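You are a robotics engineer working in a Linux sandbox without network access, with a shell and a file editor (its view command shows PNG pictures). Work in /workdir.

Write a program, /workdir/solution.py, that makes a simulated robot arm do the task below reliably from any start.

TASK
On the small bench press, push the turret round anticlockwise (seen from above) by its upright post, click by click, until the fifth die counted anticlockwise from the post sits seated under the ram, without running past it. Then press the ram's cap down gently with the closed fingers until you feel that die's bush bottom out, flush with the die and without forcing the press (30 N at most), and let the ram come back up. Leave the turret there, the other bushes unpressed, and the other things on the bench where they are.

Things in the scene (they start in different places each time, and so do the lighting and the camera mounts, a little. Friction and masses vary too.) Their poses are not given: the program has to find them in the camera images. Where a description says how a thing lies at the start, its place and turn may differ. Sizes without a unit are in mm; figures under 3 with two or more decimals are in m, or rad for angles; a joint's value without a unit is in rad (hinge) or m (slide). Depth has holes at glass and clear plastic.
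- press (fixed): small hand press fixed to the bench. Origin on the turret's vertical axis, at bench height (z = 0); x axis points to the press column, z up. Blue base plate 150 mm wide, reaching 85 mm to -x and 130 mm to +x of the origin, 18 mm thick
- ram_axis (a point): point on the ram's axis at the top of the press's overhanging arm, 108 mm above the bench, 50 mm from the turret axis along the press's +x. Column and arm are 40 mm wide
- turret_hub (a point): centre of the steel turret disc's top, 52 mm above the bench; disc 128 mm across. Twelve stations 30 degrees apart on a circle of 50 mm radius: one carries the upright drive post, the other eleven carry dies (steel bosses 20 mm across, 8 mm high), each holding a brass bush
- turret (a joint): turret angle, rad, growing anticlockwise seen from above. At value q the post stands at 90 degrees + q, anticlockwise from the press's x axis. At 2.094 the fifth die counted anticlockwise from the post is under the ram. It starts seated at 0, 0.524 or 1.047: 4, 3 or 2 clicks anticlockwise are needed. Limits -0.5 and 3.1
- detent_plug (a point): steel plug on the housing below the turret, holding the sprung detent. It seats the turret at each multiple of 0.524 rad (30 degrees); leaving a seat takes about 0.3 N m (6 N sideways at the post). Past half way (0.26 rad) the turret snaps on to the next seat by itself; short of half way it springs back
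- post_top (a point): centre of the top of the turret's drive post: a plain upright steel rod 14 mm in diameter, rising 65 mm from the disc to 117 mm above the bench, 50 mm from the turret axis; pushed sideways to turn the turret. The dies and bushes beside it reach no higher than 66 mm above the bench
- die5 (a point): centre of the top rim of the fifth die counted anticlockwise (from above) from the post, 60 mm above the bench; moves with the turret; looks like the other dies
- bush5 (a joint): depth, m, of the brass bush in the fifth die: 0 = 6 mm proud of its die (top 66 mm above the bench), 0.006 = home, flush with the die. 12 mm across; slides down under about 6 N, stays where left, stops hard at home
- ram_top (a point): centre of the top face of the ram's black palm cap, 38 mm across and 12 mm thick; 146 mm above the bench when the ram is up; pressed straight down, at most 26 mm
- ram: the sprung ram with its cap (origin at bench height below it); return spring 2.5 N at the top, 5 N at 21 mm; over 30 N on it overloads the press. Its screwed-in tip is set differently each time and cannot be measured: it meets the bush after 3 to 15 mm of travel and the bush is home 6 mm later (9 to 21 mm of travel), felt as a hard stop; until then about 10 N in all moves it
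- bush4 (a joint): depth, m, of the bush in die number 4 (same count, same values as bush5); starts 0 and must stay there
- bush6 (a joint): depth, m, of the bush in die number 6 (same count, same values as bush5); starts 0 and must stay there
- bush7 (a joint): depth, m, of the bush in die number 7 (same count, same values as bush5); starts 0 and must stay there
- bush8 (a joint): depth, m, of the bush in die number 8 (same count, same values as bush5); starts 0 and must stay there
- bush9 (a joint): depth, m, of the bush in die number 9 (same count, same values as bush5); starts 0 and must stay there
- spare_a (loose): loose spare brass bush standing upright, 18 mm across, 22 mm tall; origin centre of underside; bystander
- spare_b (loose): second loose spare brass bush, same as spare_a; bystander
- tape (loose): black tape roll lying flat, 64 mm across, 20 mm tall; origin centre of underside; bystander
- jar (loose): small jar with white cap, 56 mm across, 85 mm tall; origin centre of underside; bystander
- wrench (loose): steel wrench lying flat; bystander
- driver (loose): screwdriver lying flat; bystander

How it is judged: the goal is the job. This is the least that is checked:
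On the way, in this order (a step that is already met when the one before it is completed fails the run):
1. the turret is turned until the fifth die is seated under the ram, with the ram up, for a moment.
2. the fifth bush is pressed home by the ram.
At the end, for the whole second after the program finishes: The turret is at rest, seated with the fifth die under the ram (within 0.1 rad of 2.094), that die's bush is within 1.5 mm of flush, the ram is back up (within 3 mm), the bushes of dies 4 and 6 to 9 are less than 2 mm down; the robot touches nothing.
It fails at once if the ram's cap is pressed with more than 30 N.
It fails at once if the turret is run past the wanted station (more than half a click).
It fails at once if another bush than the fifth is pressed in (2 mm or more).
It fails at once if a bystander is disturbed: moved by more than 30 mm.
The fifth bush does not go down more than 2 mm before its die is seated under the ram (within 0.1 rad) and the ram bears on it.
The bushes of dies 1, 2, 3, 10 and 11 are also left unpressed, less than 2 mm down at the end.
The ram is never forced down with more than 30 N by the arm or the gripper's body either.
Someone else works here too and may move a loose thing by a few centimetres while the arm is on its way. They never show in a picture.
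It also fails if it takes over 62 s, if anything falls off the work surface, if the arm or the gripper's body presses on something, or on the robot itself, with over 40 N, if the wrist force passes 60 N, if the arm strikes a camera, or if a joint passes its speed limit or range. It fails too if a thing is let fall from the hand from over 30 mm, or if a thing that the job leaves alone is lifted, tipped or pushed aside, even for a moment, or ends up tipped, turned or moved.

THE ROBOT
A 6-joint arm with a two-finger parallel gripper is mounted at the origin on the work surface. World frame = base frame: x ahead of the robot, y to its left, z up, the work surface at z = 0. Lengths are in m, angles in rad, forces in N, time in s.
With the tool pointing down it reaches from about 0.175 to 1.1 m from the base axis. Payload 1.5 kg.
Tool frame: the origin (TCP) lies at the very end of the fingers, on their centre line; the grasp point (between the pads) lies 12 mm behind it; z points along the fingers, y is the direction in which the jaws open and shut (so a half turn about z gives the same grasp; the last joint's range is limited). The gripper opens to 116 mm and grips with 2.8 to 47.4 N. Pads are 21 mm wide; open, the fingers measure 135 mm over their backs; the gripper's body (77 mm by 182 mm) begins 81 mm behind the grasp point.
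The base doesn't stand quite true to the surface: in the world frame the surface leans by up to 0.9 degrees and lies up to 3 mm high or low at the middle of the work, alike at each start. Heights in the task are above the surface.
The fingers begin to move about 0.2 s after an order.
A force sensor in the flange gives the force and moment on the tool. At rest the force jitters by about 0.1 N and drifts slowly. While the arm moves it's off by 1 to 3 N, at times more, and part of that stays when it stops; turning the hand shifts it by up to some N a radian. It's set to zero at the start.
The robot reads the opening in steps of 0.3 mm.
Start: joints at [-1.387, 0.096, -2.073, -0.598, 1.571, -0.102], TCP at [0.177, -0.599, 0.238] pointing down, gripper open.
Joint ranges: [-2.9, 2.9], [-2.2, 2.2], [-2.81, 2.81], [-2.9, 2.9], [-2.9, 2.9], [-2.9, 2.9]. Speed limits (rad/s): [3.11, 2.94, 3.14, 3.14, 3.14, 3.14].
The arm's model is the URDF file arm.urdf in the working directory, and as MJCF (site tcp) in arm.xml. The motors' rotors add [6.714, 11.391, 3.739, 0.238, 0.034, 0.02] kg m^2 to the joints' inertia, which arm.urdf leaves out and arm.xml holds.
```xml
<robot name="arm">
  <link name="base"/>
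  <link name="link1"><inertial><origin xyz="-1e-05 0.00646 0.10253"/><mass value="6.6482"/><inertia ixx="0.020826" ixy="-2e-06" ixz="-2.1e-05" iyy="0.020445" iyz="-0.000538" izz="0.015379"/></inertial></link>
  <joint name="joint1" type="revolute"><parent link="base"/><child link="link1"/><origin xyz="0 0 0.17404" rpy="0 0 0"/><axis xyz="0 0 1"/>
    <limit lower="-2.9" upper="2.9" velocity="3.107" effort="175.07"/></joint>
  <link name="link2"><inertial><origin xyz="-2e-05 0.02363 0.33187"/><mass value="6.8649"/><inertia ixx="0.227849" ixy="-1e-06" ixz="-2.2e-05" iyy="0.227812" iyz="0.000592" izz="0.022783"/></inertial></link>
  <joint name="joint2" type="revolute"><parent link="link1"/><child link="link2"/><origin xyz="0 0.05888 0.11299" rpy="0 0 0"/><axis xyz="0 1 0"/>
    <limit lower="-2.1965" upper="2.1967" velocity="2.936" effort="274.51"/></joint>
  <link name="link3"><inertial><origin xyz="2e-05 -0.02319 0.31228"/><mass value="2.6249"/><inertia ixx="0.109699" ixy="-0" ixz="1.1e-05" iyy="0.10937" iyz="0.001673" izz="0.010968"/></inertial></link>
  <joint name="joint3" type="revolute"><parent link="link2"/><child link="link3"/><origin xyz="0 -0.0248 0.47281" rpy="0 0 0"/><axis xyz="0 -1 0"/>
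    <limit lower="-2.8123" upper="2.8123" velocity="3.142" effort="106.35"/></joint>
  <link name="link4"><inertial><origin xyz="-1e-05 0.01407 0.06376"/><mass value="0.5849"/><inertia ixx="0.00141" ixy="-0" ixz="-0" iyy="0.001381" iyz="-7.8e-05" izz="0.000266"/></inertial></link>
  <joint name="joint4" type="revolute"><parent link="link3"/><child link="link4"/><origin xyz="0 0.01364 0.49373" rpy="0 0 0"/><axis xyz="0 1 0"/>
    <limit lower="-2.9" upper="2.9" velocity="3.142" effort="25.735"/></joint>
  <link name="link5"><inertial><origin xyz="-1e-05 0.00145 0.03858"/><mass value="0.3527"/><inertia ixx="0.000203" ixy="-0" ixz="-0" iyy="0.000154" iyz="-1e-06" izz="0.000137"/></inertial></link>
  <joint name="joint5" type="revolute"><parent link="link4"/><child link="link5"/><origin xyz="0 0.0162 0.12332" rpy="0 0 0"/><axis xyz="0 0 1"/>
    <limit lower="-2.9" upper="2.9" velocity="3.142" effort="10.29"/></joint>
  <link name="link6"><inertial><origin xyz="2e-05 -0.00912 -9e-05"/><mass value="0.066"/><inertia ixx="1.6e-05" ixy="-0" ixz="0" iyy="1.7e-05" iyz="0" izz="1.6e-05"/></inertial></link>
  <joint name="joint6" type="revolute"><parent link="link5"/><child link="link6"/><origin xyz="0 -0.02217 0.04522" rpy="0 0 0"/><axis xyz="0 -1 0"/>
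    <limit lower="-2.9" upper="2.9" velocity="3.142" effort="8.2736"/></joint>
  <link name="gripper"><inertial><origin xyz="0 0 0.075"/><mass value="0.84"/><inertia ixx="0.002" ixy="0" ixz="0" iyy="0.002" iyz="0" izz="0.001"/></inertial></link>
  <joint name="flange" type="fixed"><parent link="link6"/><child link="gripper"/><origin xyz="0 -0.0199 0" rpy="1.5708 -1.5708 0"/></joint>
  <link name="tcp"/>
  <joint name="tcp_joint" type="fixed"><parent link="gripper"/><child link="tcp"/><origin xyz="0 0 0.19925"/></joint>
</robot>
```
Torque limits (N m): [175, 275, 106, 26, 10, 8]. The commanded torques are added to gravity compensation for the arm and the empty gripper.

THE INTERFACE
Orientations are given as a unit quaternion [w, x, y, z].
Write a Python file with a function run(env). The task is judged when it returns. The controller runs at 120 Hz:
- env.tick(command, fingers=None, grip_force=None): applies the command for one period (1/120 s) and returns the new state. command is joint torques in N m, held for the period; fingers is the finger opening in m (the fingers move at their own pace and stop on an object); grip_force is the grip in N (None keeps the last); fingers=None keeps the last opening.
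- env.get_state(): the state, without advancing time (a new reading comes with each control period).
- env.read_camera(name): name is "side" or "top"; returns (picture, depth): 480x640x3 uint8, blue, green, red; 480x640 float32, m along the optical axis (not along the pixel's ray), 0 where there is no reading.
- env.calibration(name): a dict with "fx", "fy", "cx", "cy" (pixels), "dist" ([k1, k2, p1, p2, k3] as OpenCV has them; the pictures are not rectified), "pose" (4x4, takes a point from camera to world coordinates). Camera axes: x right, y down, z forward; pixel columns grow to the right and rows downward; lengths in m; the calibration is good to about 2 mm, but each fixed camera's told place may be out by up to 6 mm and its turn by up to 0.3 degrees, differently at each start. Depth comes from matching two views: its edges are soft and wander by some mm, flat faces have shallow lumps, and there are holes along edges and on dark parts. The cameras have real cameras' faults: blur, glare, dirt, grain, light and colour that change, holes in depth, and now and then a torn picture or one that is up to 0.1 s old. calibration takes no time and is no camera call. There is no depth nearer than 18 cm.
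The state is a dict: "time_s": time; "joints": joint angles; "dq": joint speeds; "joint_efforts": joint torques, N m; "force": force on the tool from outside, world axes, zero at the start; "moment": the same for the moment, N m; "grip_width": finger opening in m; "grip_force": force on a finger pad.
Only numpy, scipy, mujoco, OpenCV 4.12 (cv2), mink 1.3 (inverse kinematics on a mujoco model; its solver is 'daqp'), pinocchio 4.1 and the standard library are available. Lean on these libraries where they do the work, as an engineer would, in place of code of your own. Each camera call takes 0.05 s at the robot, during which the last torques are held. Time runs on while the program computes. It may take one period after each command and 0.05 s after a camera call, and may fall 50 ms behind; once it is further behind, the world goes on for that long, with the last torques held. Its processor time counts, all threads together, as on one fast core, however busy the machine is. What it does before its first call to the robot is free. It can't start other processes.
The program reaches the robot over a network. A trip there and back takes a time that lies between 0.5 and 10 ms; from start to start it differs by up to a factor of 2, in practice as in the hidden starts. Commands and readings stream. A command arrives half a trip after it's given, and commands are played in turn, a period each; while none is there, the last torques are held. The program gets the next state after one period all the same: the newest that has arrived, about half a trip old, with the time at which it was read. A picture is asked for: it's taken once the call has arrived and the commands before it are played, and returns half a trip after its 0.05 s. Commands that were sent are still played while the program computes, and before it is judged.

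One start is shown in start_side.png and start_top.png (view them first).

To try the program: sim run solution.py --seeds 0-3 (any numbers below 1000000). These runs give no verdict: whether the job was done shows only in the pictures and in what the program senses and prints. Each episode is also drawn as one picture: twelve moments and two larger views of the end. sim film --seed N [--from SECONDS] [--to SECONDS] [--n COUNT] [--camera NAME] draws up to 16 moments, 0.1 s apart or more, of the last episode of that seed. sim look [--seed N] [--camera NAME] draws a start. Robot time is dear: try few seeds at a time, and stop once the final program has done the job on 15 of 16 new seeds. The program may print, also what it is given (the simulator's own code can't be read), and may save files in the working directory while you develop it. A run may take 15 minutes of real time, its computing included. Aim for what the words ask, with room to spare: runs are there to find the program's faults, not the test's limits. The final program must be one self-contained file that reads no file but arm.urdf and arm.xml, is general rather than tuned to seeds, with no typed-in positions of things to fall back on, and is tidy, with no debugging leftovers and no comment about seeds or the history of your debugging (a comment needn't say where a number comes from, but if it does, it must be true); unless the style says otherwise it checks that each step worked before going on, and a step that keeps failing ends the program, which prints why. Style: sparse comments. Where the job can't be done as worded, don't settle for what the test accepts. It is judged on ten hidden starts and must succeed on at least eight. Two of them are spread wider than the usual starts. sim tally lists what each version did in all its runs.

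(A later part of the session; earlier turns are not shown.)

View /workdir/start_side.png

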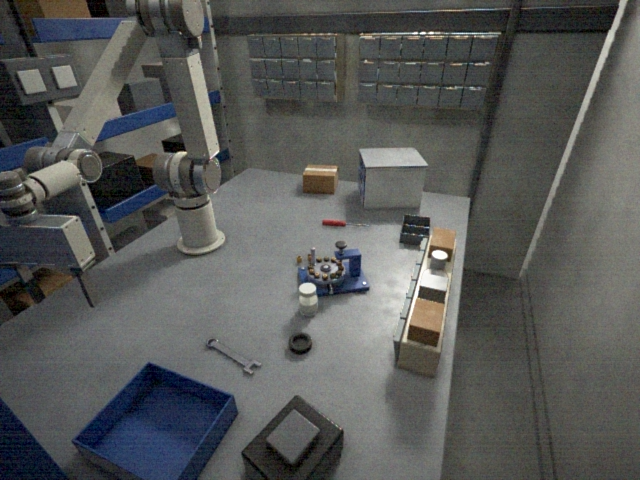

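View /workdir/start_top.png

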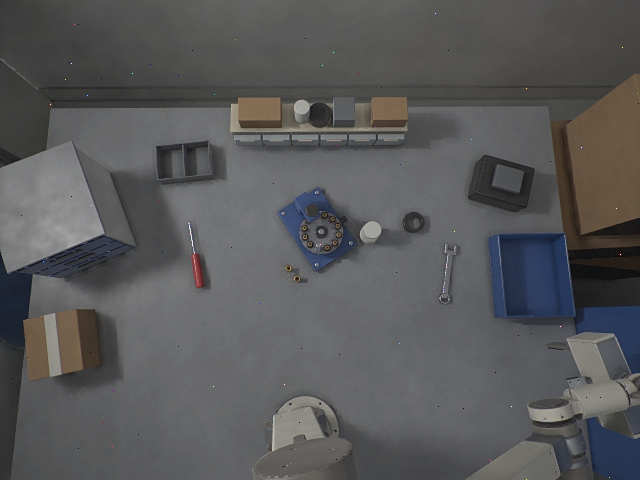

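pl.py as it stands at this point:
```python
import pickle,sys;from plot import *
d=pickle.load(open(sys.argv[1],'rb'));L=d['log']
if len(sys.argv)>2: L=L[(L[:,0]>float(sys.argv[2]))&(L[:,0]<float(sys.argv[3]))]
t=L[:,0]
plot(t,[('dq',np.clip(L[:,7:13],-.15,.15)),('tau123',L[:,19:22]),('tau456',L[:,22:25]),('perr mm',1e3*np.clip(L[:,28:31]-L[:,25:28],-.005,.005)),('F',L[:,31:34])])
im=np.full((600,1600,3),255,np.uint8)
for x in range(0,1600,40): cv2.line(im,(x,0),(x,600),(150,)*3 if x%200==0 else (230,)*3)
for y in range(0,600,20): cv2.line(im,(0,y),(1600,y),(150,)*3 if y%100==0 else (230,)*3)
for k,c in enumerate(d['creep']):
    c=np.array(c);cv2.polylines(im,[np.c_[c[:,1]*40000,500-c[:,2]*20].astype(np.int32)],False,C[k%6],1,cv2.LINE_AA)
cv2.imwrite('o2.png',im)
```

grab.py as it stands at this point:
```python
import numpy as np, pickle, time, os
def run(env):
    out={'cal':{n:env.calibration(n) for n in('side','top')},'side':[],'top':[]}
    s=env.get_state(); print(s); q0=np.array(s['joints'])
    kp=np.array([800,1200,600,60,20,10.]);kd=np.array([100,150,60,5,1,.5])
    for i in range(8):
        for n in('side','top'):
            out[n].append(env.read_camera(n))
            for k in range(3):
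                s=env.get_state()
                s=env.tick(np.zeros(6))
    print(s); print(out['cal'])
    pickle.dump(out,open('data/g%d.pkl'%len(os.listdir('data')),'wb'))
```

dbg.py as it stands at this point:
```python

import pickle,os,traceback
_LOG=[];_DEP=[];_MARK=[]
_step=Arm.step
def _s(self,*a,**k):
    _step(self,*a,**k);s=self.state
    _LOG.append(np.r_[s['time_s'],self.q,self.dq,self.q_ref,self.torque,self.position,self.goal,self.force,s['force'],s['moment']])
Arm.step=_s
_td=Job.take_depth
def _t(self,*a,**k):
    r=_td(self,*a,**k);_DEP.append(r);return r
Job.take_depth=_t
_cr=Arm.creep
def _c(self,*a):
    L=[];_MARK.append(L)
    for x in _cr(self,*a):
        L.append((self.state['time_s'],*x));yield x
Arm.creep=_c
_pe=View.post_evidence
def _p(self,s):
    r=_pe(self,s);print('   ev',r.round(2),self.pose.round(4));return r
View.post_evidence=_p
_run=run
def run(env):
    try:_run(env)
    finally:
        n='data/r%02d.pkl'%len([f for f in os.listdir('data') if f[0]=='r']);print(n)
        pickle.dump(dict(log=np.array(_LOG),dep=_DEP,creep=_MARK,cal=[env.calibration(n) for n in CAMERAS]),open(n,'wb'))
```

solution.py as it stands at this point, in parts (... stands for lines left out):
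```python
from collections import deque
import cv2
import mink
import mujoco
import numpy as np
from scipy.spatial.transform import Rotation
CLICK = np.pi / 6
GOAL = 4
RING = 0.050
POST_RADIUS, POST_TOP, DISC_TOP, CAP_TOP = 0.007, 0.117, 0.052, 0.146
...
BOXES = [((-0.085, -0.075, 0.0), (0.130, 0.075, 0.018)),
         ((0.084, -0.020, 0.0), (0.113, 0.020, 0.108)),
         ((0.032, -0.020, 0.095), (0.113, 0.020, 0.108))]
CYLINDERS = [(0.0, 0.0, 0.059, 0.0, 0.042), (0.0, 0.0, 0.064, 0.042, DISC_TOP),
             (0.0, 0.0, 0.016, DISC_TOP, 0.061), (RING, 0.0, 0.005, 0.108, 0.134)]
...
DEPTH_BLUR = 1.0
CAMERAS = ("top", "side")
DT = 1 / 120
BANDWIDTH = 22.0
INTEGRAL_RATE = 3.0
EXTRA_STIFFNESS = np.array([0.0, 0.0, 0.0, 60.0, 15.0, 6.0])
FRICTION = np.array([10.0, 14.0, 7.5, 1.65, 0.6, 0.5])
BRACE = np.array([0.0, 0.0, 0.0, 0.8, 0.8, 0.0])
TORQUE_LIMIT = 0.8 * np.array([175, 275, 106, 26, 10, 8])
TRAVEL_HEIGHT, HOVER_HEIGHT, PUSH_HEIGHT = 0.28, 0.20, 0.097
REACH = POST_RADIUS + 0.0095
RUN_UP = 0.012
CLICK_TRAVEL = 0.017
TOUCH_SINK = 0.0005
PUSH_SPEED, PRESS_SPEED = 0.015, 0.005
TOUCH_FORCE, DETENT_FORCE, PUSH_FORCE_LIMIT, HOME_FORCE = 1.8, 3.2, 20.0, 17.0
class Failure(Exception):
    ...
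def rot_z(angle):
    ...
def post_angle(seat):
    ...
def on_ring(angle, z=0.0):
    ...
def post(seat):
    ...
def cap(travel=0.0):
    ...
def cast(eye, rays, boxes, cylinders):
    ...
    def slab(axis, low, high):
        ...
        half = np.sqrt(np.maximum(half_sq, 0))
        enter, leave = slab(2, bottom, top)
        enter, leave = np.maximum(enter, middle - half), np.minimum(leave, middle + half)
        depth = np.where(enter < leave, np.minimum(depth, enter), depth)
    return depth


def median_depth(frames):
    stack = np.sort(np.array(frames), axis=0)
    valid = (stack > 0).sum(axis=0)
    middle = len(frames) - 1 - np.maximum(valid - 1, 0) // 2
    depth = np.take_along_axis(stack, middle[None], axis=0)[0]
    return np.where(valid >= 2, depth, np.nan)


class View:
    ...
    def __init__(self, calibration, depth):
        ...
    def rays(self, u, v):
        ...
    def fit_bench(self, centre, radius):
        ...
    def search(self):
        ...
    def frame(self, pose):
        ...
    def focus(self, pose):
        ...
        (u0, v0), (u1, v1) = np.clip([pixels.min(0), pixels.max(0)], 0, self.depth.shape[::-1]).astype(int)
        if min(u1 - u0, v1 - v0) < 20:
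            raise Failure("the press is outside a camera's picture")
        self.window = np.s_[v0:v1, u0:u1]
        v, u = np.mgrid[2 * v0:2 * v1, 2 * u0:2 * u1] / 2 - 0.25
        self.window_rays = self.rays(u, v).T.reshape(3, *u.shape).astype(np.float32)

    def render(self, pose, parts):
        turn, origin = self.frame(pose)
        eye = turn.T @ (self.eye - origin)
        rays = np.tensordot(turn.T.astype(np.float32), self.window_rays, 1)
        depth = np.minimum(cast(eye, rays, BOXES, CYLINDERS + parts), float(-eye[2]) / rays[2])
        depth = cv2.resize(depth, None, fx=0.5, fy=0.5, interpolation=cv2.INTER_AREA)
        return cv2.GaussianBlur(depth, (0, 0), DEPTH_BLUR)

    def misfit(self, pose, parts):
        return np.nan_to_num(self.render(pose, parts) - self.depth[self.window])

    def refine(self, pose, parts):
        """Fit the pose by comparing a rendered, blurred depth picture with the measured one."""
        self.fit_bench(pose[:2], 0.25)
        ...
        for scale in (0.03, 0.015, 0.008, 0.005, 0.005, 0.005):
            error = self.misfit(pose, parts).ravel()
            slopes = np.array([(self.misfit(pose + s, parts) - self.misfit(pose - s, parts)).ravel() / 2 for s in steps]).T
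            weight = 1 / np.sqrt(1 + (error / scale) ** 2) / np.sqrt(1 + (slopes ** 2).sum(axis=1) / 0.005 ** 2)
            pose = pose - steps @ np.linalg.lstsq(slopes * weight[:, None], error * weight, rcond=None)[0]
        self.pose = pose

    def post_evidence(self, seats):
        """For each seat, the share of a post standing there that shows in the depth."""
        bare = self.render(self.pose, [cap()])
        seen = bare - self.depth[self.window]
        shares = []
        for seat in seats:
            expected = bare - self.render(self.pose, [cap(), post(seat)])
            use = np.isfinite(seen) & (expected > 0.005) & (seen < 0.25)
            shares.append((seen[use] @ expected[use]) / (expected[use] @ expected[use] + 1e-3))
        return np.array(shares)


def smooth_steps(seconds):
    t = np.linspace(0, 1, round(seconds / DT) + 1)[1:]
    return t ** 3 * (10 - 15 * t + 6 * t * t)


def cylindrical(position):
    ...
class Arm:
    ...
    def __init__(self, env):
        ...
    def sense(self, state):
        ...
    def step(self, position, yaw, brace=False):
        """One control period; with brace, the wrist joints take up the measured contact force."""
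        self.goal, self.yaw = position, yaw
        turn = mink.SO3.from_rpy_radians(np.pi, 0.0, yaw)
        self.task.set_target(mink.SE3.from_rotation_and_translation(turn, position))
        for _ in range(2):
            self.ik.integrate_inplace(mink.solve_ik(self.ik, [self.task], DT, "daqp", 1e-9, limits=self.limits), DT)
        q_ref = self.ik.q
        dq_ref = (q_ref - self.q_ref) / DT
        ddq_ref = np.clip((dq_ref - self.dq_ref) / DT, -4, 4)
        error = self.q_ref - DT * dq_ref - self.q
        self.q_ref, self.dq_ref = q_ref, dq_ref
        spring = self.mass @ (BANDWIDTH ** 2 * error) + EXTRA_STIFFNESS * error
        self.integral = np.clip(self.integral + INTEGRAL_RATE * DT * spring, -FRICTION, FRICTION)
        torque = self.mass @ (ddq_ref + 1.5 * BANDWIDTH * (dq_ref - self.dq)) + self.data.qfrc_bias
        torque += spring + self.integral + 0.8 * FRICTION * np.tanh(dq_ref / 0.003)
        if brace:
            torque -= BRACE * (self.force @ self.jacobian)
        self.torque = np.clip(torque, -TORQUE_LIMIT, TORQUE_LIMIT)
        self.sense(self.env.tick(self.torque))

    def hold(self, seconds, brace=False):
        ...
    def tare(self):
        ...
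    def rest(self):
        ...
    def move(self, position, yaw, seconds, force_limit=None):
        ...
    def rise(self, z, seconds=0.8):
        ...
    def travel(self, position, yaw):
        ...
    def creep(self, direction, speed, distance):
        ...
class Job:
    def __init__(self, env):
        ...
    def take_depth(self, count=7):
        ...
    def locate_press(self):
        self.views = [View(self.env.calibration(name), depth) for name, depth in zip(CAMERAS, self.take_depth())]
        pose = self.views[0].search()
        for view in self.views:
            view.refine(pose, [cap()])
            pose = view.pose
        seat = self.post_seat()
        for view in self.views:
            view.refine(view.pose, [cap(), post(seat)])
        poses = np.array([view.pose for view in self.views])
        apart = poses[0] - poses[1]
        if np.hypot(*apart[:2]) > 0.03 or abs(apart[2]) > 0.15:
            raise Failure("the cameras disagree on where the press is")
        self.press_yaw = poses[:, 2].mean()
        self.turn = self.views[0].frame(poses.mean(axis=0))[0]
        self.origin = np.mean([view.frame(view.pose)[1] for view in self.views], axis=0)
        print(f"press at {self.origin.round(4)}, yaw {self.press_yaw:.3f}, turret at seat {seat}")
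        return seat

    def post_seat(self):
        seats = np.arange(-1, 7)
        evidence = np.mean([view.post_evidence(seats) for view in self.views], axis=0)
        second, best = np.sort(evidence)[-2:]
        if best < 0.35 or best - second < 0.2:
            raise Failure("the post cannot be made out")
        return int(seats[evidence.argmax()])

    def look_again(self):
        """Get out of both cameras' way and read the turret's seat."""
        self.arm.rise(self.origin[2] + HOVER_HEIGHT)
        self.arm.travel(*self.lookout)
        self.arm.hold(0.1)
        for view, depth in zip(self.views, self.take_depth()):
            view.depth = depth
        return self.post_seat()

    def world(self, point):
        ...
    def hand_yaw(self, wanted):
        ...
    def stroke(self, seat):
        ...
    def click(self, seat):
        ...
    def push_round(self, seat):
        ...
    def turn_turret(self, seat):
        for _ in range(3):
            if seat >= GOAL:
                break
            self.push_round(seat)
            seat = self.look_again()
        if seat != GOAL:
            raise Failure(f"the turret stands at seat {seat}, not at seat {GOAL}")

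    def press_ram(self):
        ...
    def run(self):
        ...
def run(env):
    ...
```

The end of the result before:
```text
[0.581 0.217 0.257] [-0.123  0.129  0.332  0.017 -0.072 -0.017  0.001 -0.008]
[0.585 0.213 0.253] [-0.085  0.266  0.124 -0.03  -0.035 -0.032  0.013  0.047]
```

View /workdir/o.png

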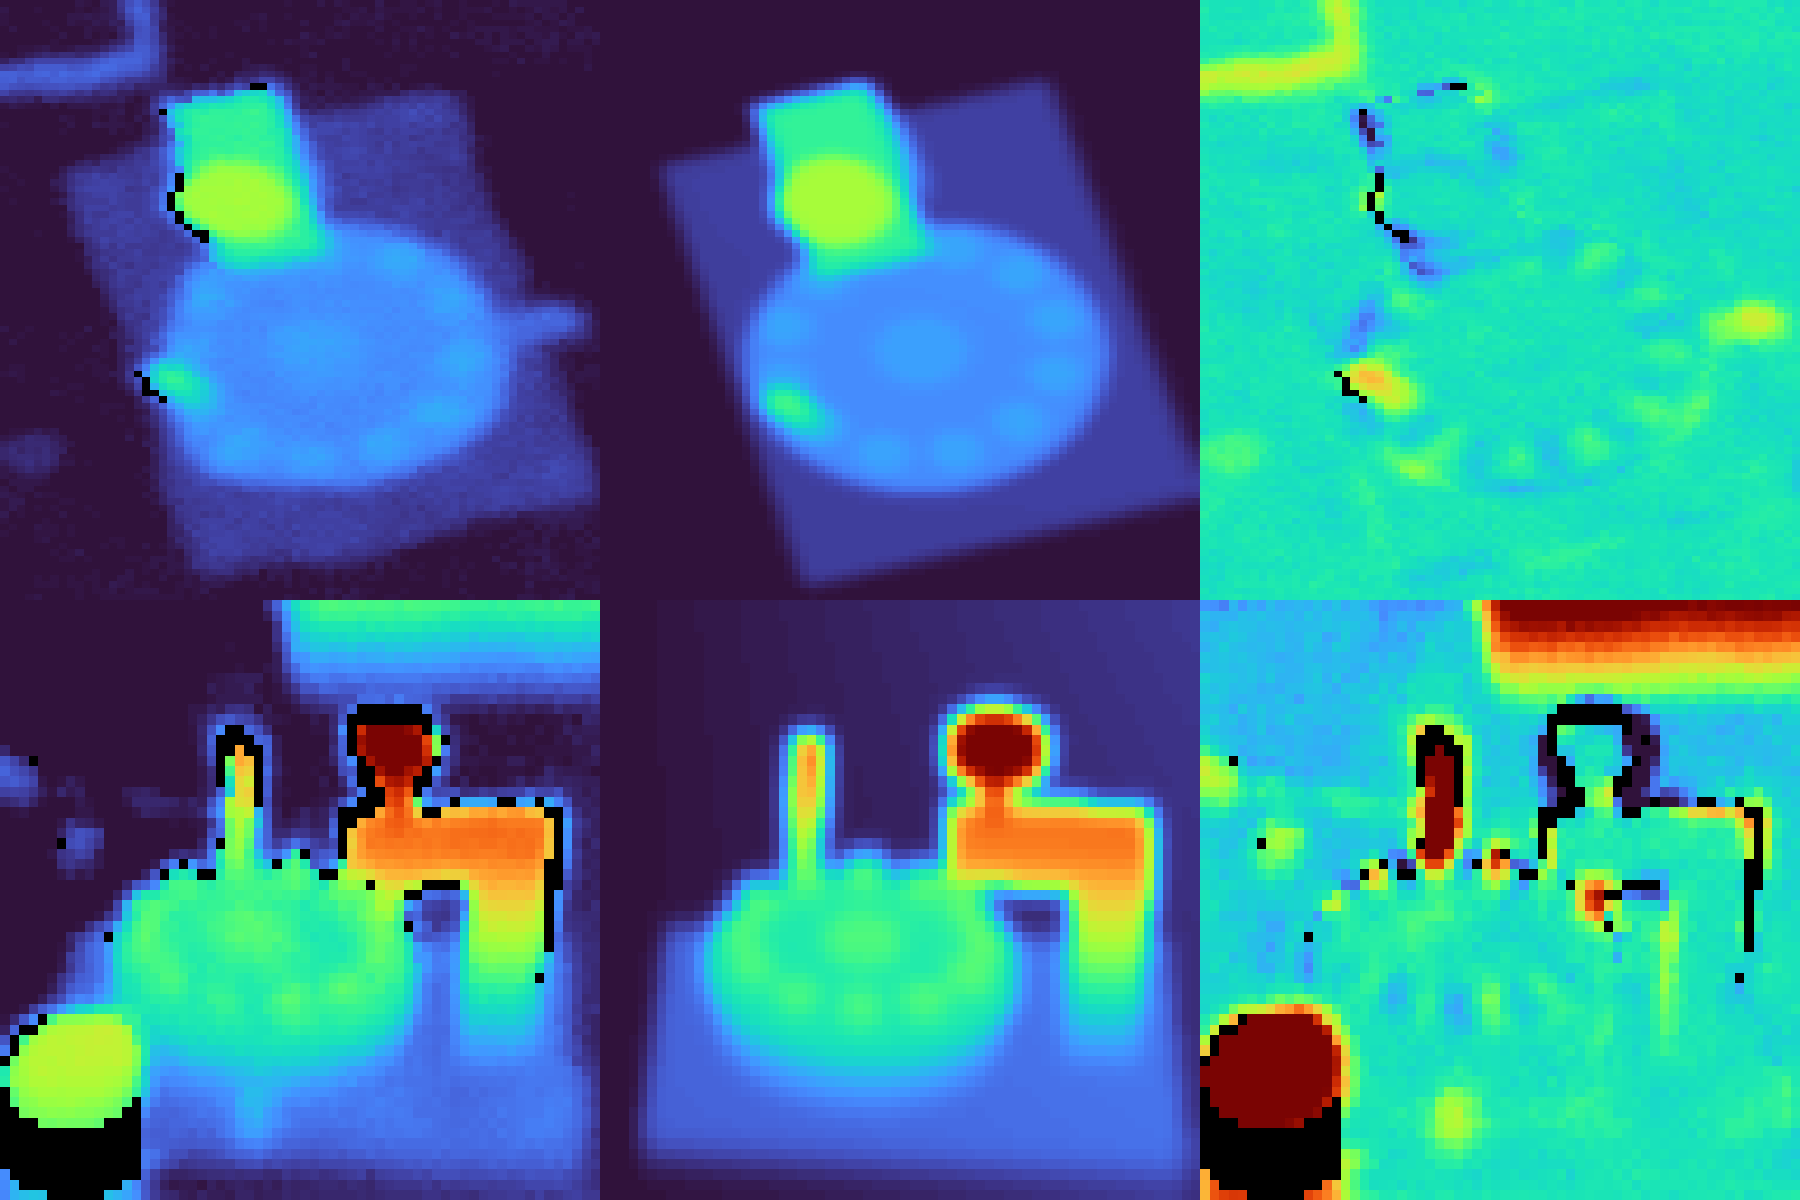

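```bash
cd /workdir; cat > t3.py <<'E'
import pickle,sys
from solution import *
rows=[]
for f in('x1','g0'):
  d=pickle.load(open('data/%s.pkl'%f,'rb'))
  V=[View(d['cal'][n],median_depth([a[1] for a in d[n]])) for n in CAMERAS]
  p=V[0].search();row=[]
  for n,v in zip(CAMERAS,V):
    v.refine(p,[cap()]);p=v.pose
    s=np.arange(-1,3.01,.1);e=v.post_evidence(s);print(f,n,p,s[e.argmax()],e.max())
    im=np.median([a[0] for a in d[n]],0).astype(np.uint8)
    R,o=v.frame(p)
    g=(np.mgrid[:600,:600]-300)*.0004
    P=np.stack([-g[0],-g[1],0*g[0]+.064],-1).reshape(-1,3)@R.T+o
    c=(P-v.eye)@v.turn;uv=(c@v.matrix.T);uv=(uv[:,:2]/uv[:,2:]).reshape(600,600,2).astype(np.float32)
    w=cv2.remap(im,uv,None,cv2.INTER_CUBIC)
    for k in range(12):
        q=on_ring(k*CLICK);cv2.circle(w,(int(300-q[1]/.0004),int(300-q[0]/.0004)),3,(0,0,255),-1)
    row.append(w)
  rows.append(np.hstack(row))
cv2.imwrite('o.png',np.vstack(rows))
E
python3 t3.py
```

View /workdir/o.png

```text
x1 top [0.58145729 0.21695019 0.26306296] 0.3999999999999997 0.7891067
x1 side [0.58443521 0.21278661 0.24997354] 0.3999999999999997 0.9427934
g0 top [ 0.52840759 -0.05614748 -0.17998187] 1.8999999999999995 0.7847063
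g0 side [ 0.52270334 -0.05718511 -0.18998623] 2.099999999999999 1.0305473
```

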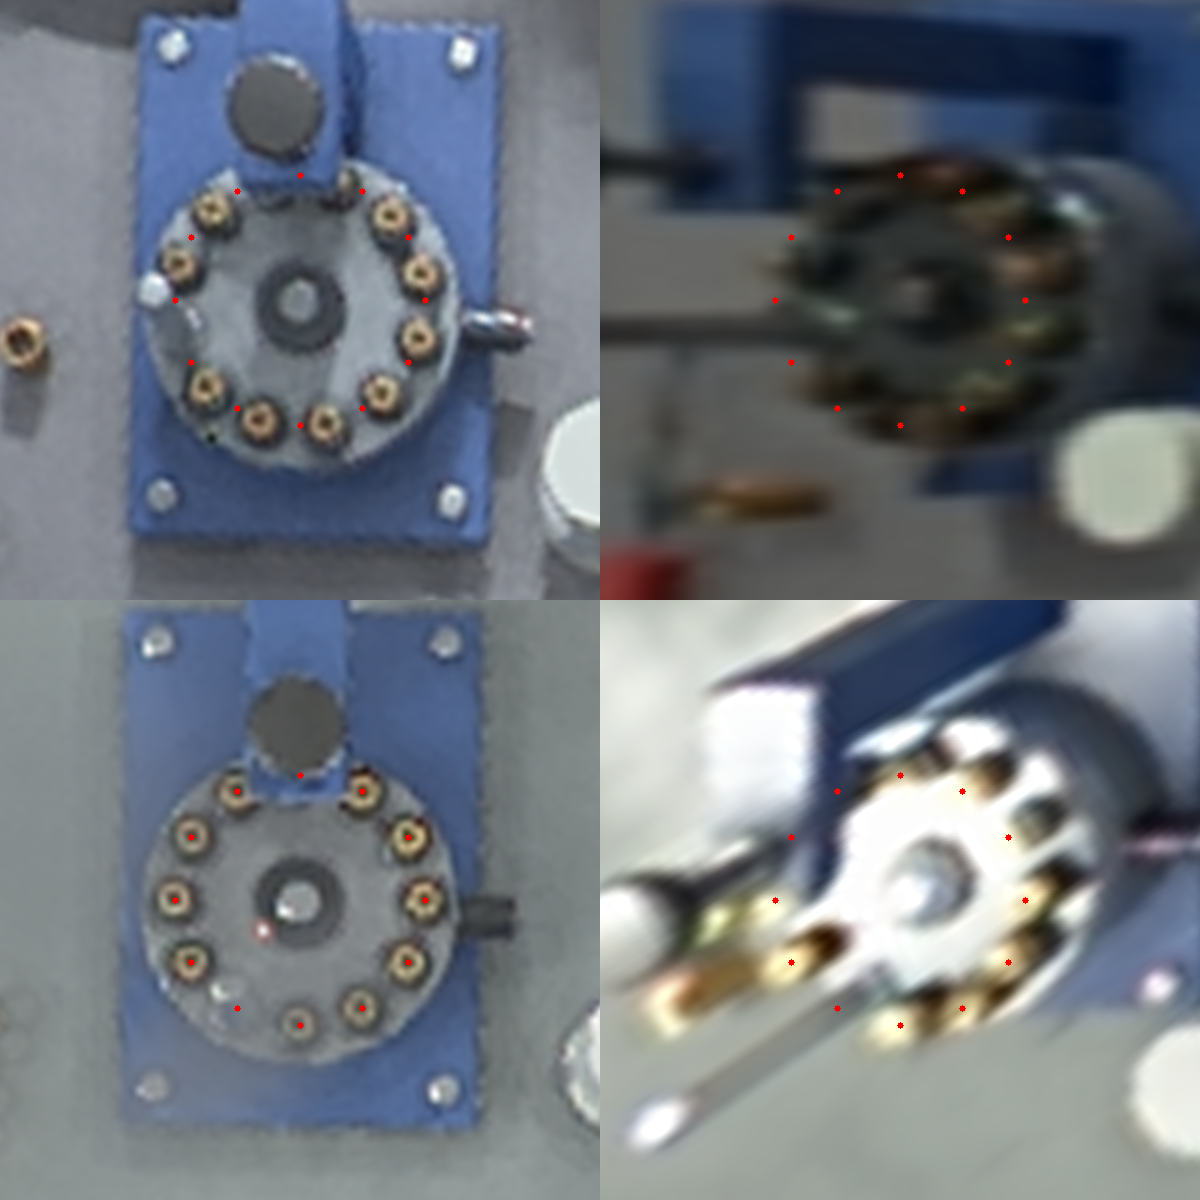

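View /workdir/pics/film_2_1.png

```bash
cd /workdir; cat > grab2.py <<'E'
import numpy as np, pickle, os
def run(env):
    out={'cal':{n:env.calibration(n) for n in('side','top')},'side':[],'top':[]}
    for i in range(7):
        for n in('side','top'): out[n].append(env.read_camera(n))
    pickle.dump(out,open('data/g%d.pkl'%len([f for f in os.listdir('data') if f[0]=='g']),'wb'))
E
for s in 2 3 4 5 6; do sim run grab2.py --seeds $s | head -1; done; sed -i "s/for f in('x1','g0')/for f in sys.argv[1:]/; s/np.vstack(rows)/cv2.resize(np.hstack([np.vstack([r[:,:600],r[:,600:]]) for r in rows]),None,fx=.6,fy=.6)/" t3.py; python3 t3.py g1 g2 g3 g4 g5
```

View /workdir/o.png

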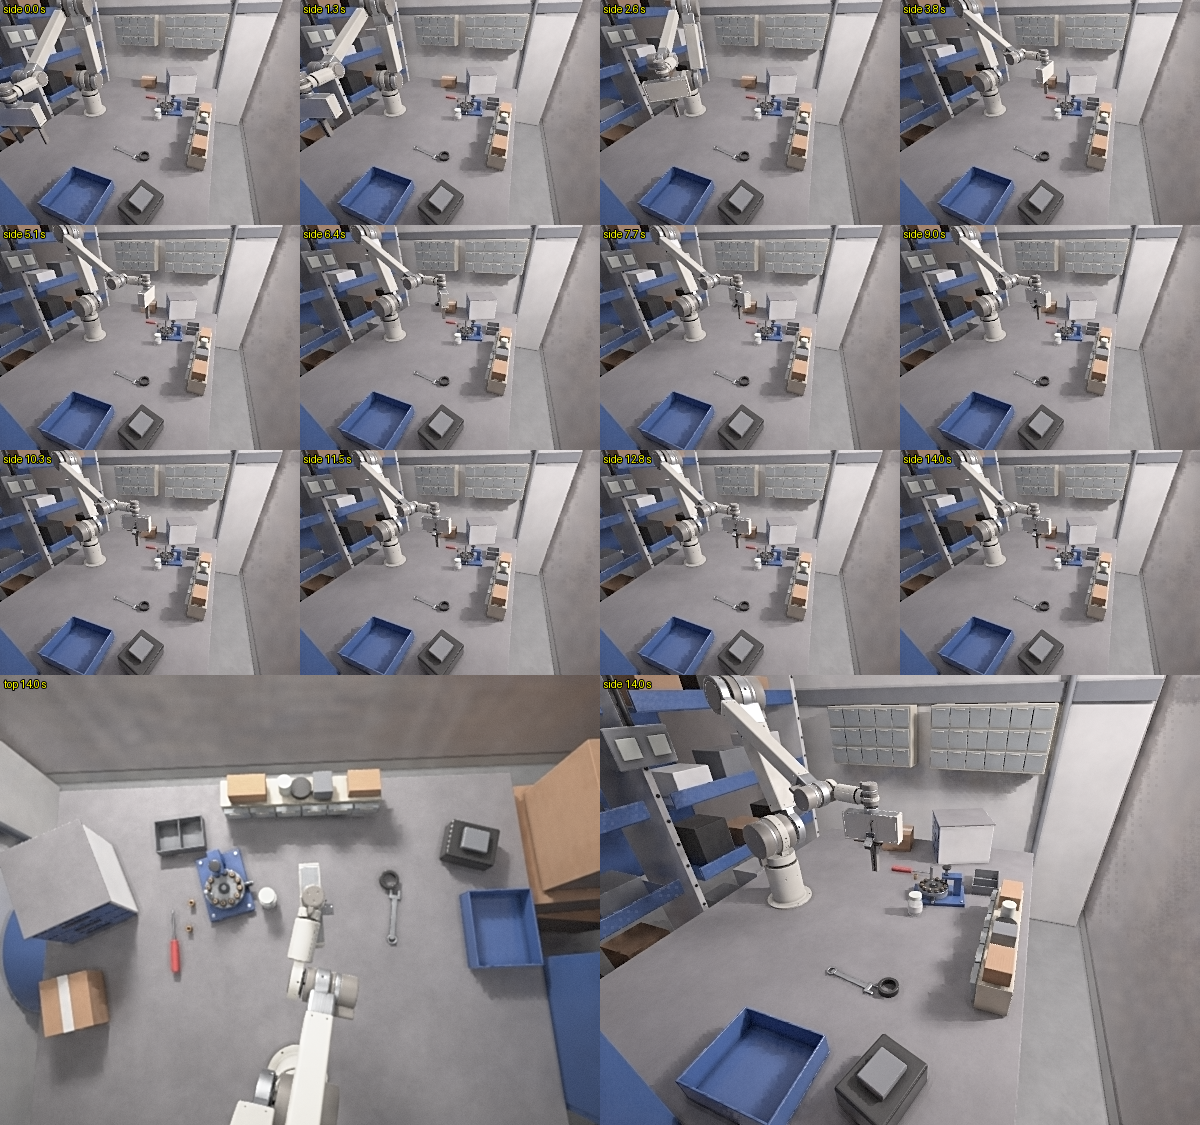

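```text
seed 2: ran (2.07 s)
seed 3: ran (2.12 s)
seed 4: ran (2.12 s)
seed 5: ran (2.12 s)
seed 6: ran (2.09 s)
g1 top [ 0.51229438 -0.04248482 -0.32929338] 0.8999999999999995 0.80399173
g1 side [ 0.51044699 -0.04193656 -0.31348625] 0.9999999999999996 1.0685474
g2 top [ 0.53927067 -0.11608611  0.19782547] -0.1000000000000002 0.8347804
g2 side [ 0.54086125 -0.11221914  0.19508955] -2.220446049250313e-16 0.9580833
g3 top [ 0.58655138 -0.06599036 -0.37793964] 0.9999999999999996 0.8425087
g3 side [ 0.58688826 -0.06813741 -0.38061737] 0.9999999999999996 0.9011514
g4 top [ 0.53764467  0.14687344 -0.21348547] -0.1000000000000002 1.0125784
g4 side [ 0.53677201  0.14398055 -0.22171812] -0.30000000000000016 1.5051869
g5 top [ 0.56190975  0.07379105 -0.10767928] 1.9999999999999991 0.9287873
g5 side [ 0.56529916  0.07948069 -0.09395217] 1.9999999999999991 0.9959198
```

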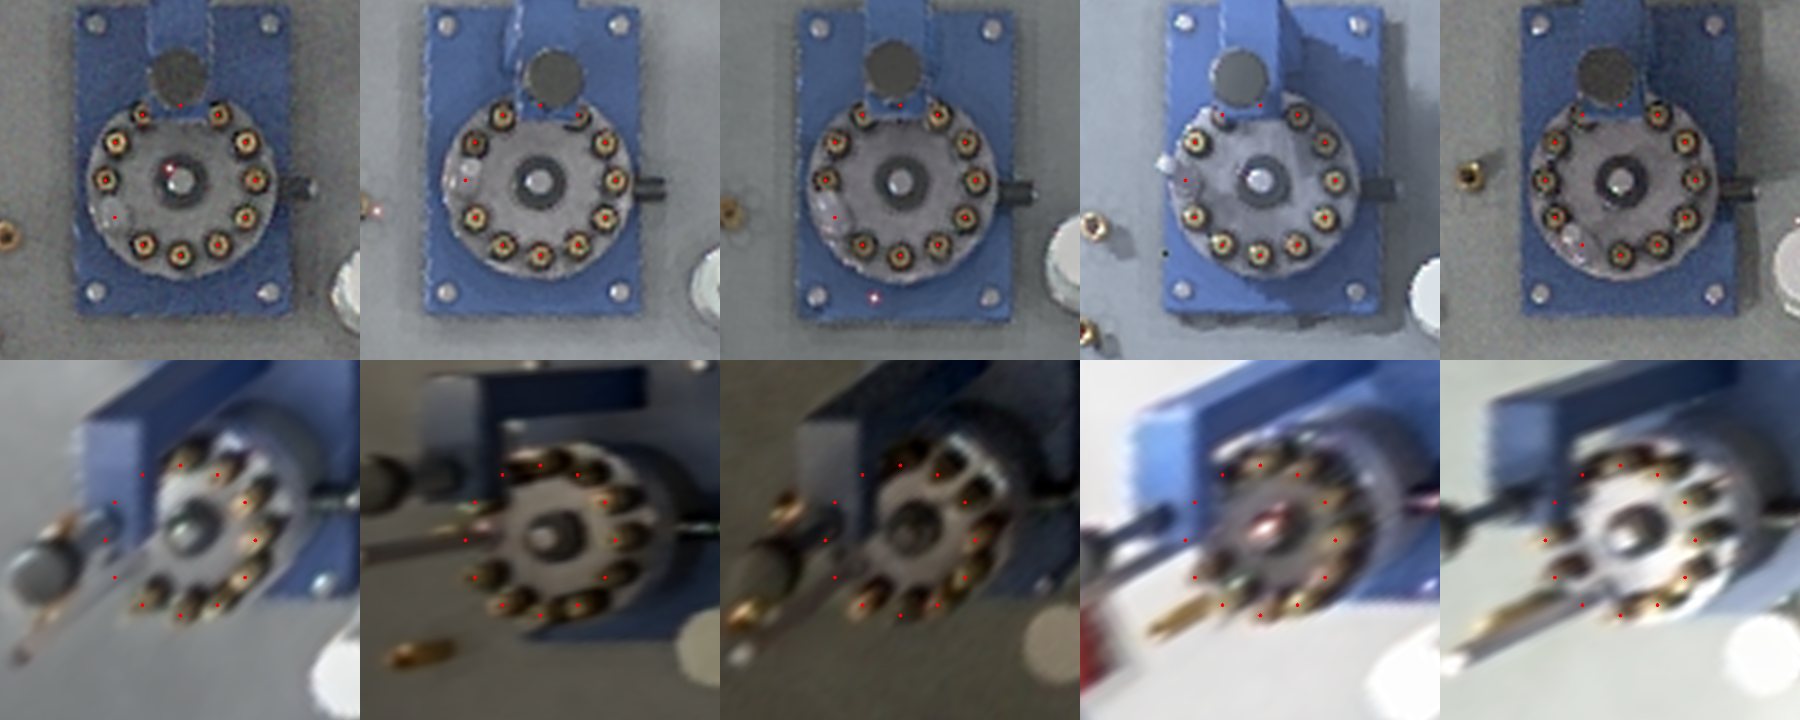

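```bash
cd /workdir; python3 - <<'E'
s=open('solution.py').read()
def rep(a,b):
    global s
    assert s.count(a)==1,a
    s=s.replace(a,b)
def between(a,b,new):
    global s
    i=s.index(a);j=s.index(b,i);s=s[:i]+new+s[j:]
between('    def post_evidence','def smooth_steps','''    def post_evidence(self, clicks):
        """For each turret position, how much better the depth is explained with the post standing there."""
        def loss(depth):
            return np.nansum(np.log1p(((depth - self.depth[self.window]) / 0.02) ** 2))

        eye, rays = self.local_rays(self.pose)
        bare = self.sharp(eye, rays, [cap()])
        without = loss(soften(bare))
        return np.array([without - loss(soften(np.minimum(bare, cast(eye, rays, [], [post(c)])))) for c in clicks])


''')
between('    def render(','    def misfit','''    def local_rays(self, pose):
        turn, origin = self.frame(pose)
        return turn.T @ (self.eye - origin), np.tensordot(turn.T.astype(np.float32), self.window_rays, 1)

    @staticmethod
    def sharp(eye, rays, parts):
        return np.minimum(cast(eye, rays, BOXES, CYLINDERS + parts), float(-eye[2]) / rays[2])

    def render(self, pose, parts):
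        return soften(self.sharp(*self.local_rays(pose), parts))

''')
rep('def median_depth','''def soften(depth):
    """A depth picture rendered at double resolution, as the camera would give it."""
    depth = cv2.resize(depth, None, fx=0.5, fy=0.5, interpolation=cv2.INTER_AREA)
    return cv2.GaussianBlur(depth, (0, 0), DEPTH_BLUR)


def median_depth''')
between('    def post_seat','    def look_again','''    def post_seat(self):
        """The turret's position in clicks."""
        clicks = np.arange(-1.0, 6.0, 0.05)
        evidence = np.sum([view.post_evidence(clicks) for view in self.views], axis=0)
        best = clicks[evidence.argmax()]
        if evidence.max() < max(5.0, 1.5 * evidence[np.abs(clicks - best) > 0.7].max()):
            raise Failure("the post cannot be made out")
        return best

''')
rep('turret at seat {seat}")','turret at {seat:.2f} clicks")')
rep('self.push_round(seat)\n            seat = self.look_again()','self.push_round(int(np.floor(seat + 0.25)))\n            seat = self.look_again()')
rep('if seat >= GOAL:','if seat > GOAL - 0.19:')
rep('if seat != GOAL:','if abs(seat - GOAL) > 0.19:')
rep("0.8 * FRICTION * np.tanh(dq_ref / 0.003)","FRICTION * (0.8 * np.tanh(dq_ref / 0.003) + 0.6 * dq_ref)")
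open('solution.py','w').write(s)
s=open('dbg.py').read()
rep("r.round(2),","round(s[r.argmax()],2),round(r.max(),1),round(r[abs(s-s[r.argmax()])>.7].max(),1),")
open('dbg.py','w').write(s)
E
cat solution.py dbg.py > dev.py; python3 - <<'E'
from dev import *
for f in 'x1 g0 g1 g2 g3 g4 g5'.split():
  d=pickle.load(open('data/%s.pkl'%f,'rb'))
  class E:
    calibration=staticmethod(lambda n:d['cal'][n])
  j=Job.__new__(Job);j.env=E;j.take_depth=lambda:[median_depth([a[1] for a in d[n]]) for n in CAMERAS];j.locate_press()
E
sim run dev.py --seeds 3; python3 pl.py data/r01.pkl
```

View /workdir/o.png

View /workdir/o2.png

```text
   ev 0.4 42.6 -36.0 [0.5815 0.217  0.2631]
   ev 0.45 142.7 -90.4 [0.5844 0.2128 0.25  ]
press at [ 0.583   0.2146 -0.01  ], yaw 0.259, turret at 0.45 clicks
   ev 1.9 34.1 -45.7 [ 0.5284 -0.0561 -0.18  ]
   ev 2.05 201.3 0.0 [ 0.5227 -0.0572 -0.19  ]
press at [ 0.5255 -0.0566  0.0016], yaw -0.186, turret at 2.00 clicks
   ev 0.9 37.6 -45.1 [ 0.5123 -0.0425 -0.3293]
   ev 0.9 212.2 0.5 [ 0.5104 -0.0419 -0.3135]
press at [ 0.5113 -0.0422  0.0009], yaw -0.321, turret at 0.90 clicks
   ev -0.1 41.8 -42.0 [ 0.5393 -0.1161  0.1978]
   ev -0.05 175.9 -130.6 [ 0.5409 -0.1122  0.1951]
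press at [ 0.5402 -0.1142  0.0007], yaw 0.197, turret at -0.05 clicks
   ev 0.95 49.1 -42.8 [ 0.5866 -0.066  -0.3779]
   ev 1.05 153.2 -0.8 [ 0.5869 -0.0681 -0.3806]
press at [ 0.5868 -0.0671 -0.0022], yaw -0.380, turret at 1.05 clicks
   ev -0.1 71.6 -60.1 [ 0.5376  0.1469 -0.2135]
   ev 0.05 134.0 2.4 [ 0.5368  0.144  -0.2217]
press at [5.372e-01 1.454e-01 5.000e-04], yaw -0.217, turret at 0.00 clicks
   ev 2.0 60.0 -35.4 [ 0.5619  0.0738 -0.1077]
   ev 1.9 159.8 -4.6 [ 0.5653  0.0795 -0.094 ]
press at [ 0.5636  0.0765 -0.0038], yaw -0.099, turret at 1.90 clicks
seed 3: ran (37.93 s, 0.8 s of it while the program computed)
  peaks (forces smoothed over 0.04 s; joint_speed as a share of its limit): {'wrist_N': 21.61, 'joint_speed': 0.46}
  printed:
       ev -0.05 43.4 -42.1 [ 0.5392 -0.1157  0.195 ]
       ev -0.1 167.0 -120.1 [ 0.541  -0.1124  0.1954]
    press at [ 0.5402 -0.1141  0.0007], yaw 0.197, turret at -0.10 clicks
    seat 0: contact after 13.3 mm, peak 9.6 N, snapped: True
    seat 1: contact after 11.4 mm, peak 10.0 N, snapped: True
    seat 2: contact after 11.6 mm, peak 11.7 N, snapped: True
    seat 3: contact after 12.0 mm, peak 9.9 N, snapped: True
       ev 4.05 51.9 -45.3 [ 0.5392 -0.1158  0.1965]
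       ev 3.95 140.4 42.4 [ 0.5411 -0.1125  0.1974]
    ram: contact after 9.6 mm, travel 15.5 mm, 17.8 N, last 0.07
       ev 4.05 49.0 -50.4 [ 0.5392 -0.1158  0.1965]
       ev 3.95 132.2 36.9 [ 0.5411 -0.1125  0.1974]
    4.000000000000004
    data/r01.pkl
seed 3 drawn, picture: /workdir/pics/film_9_3.png
1 run
```

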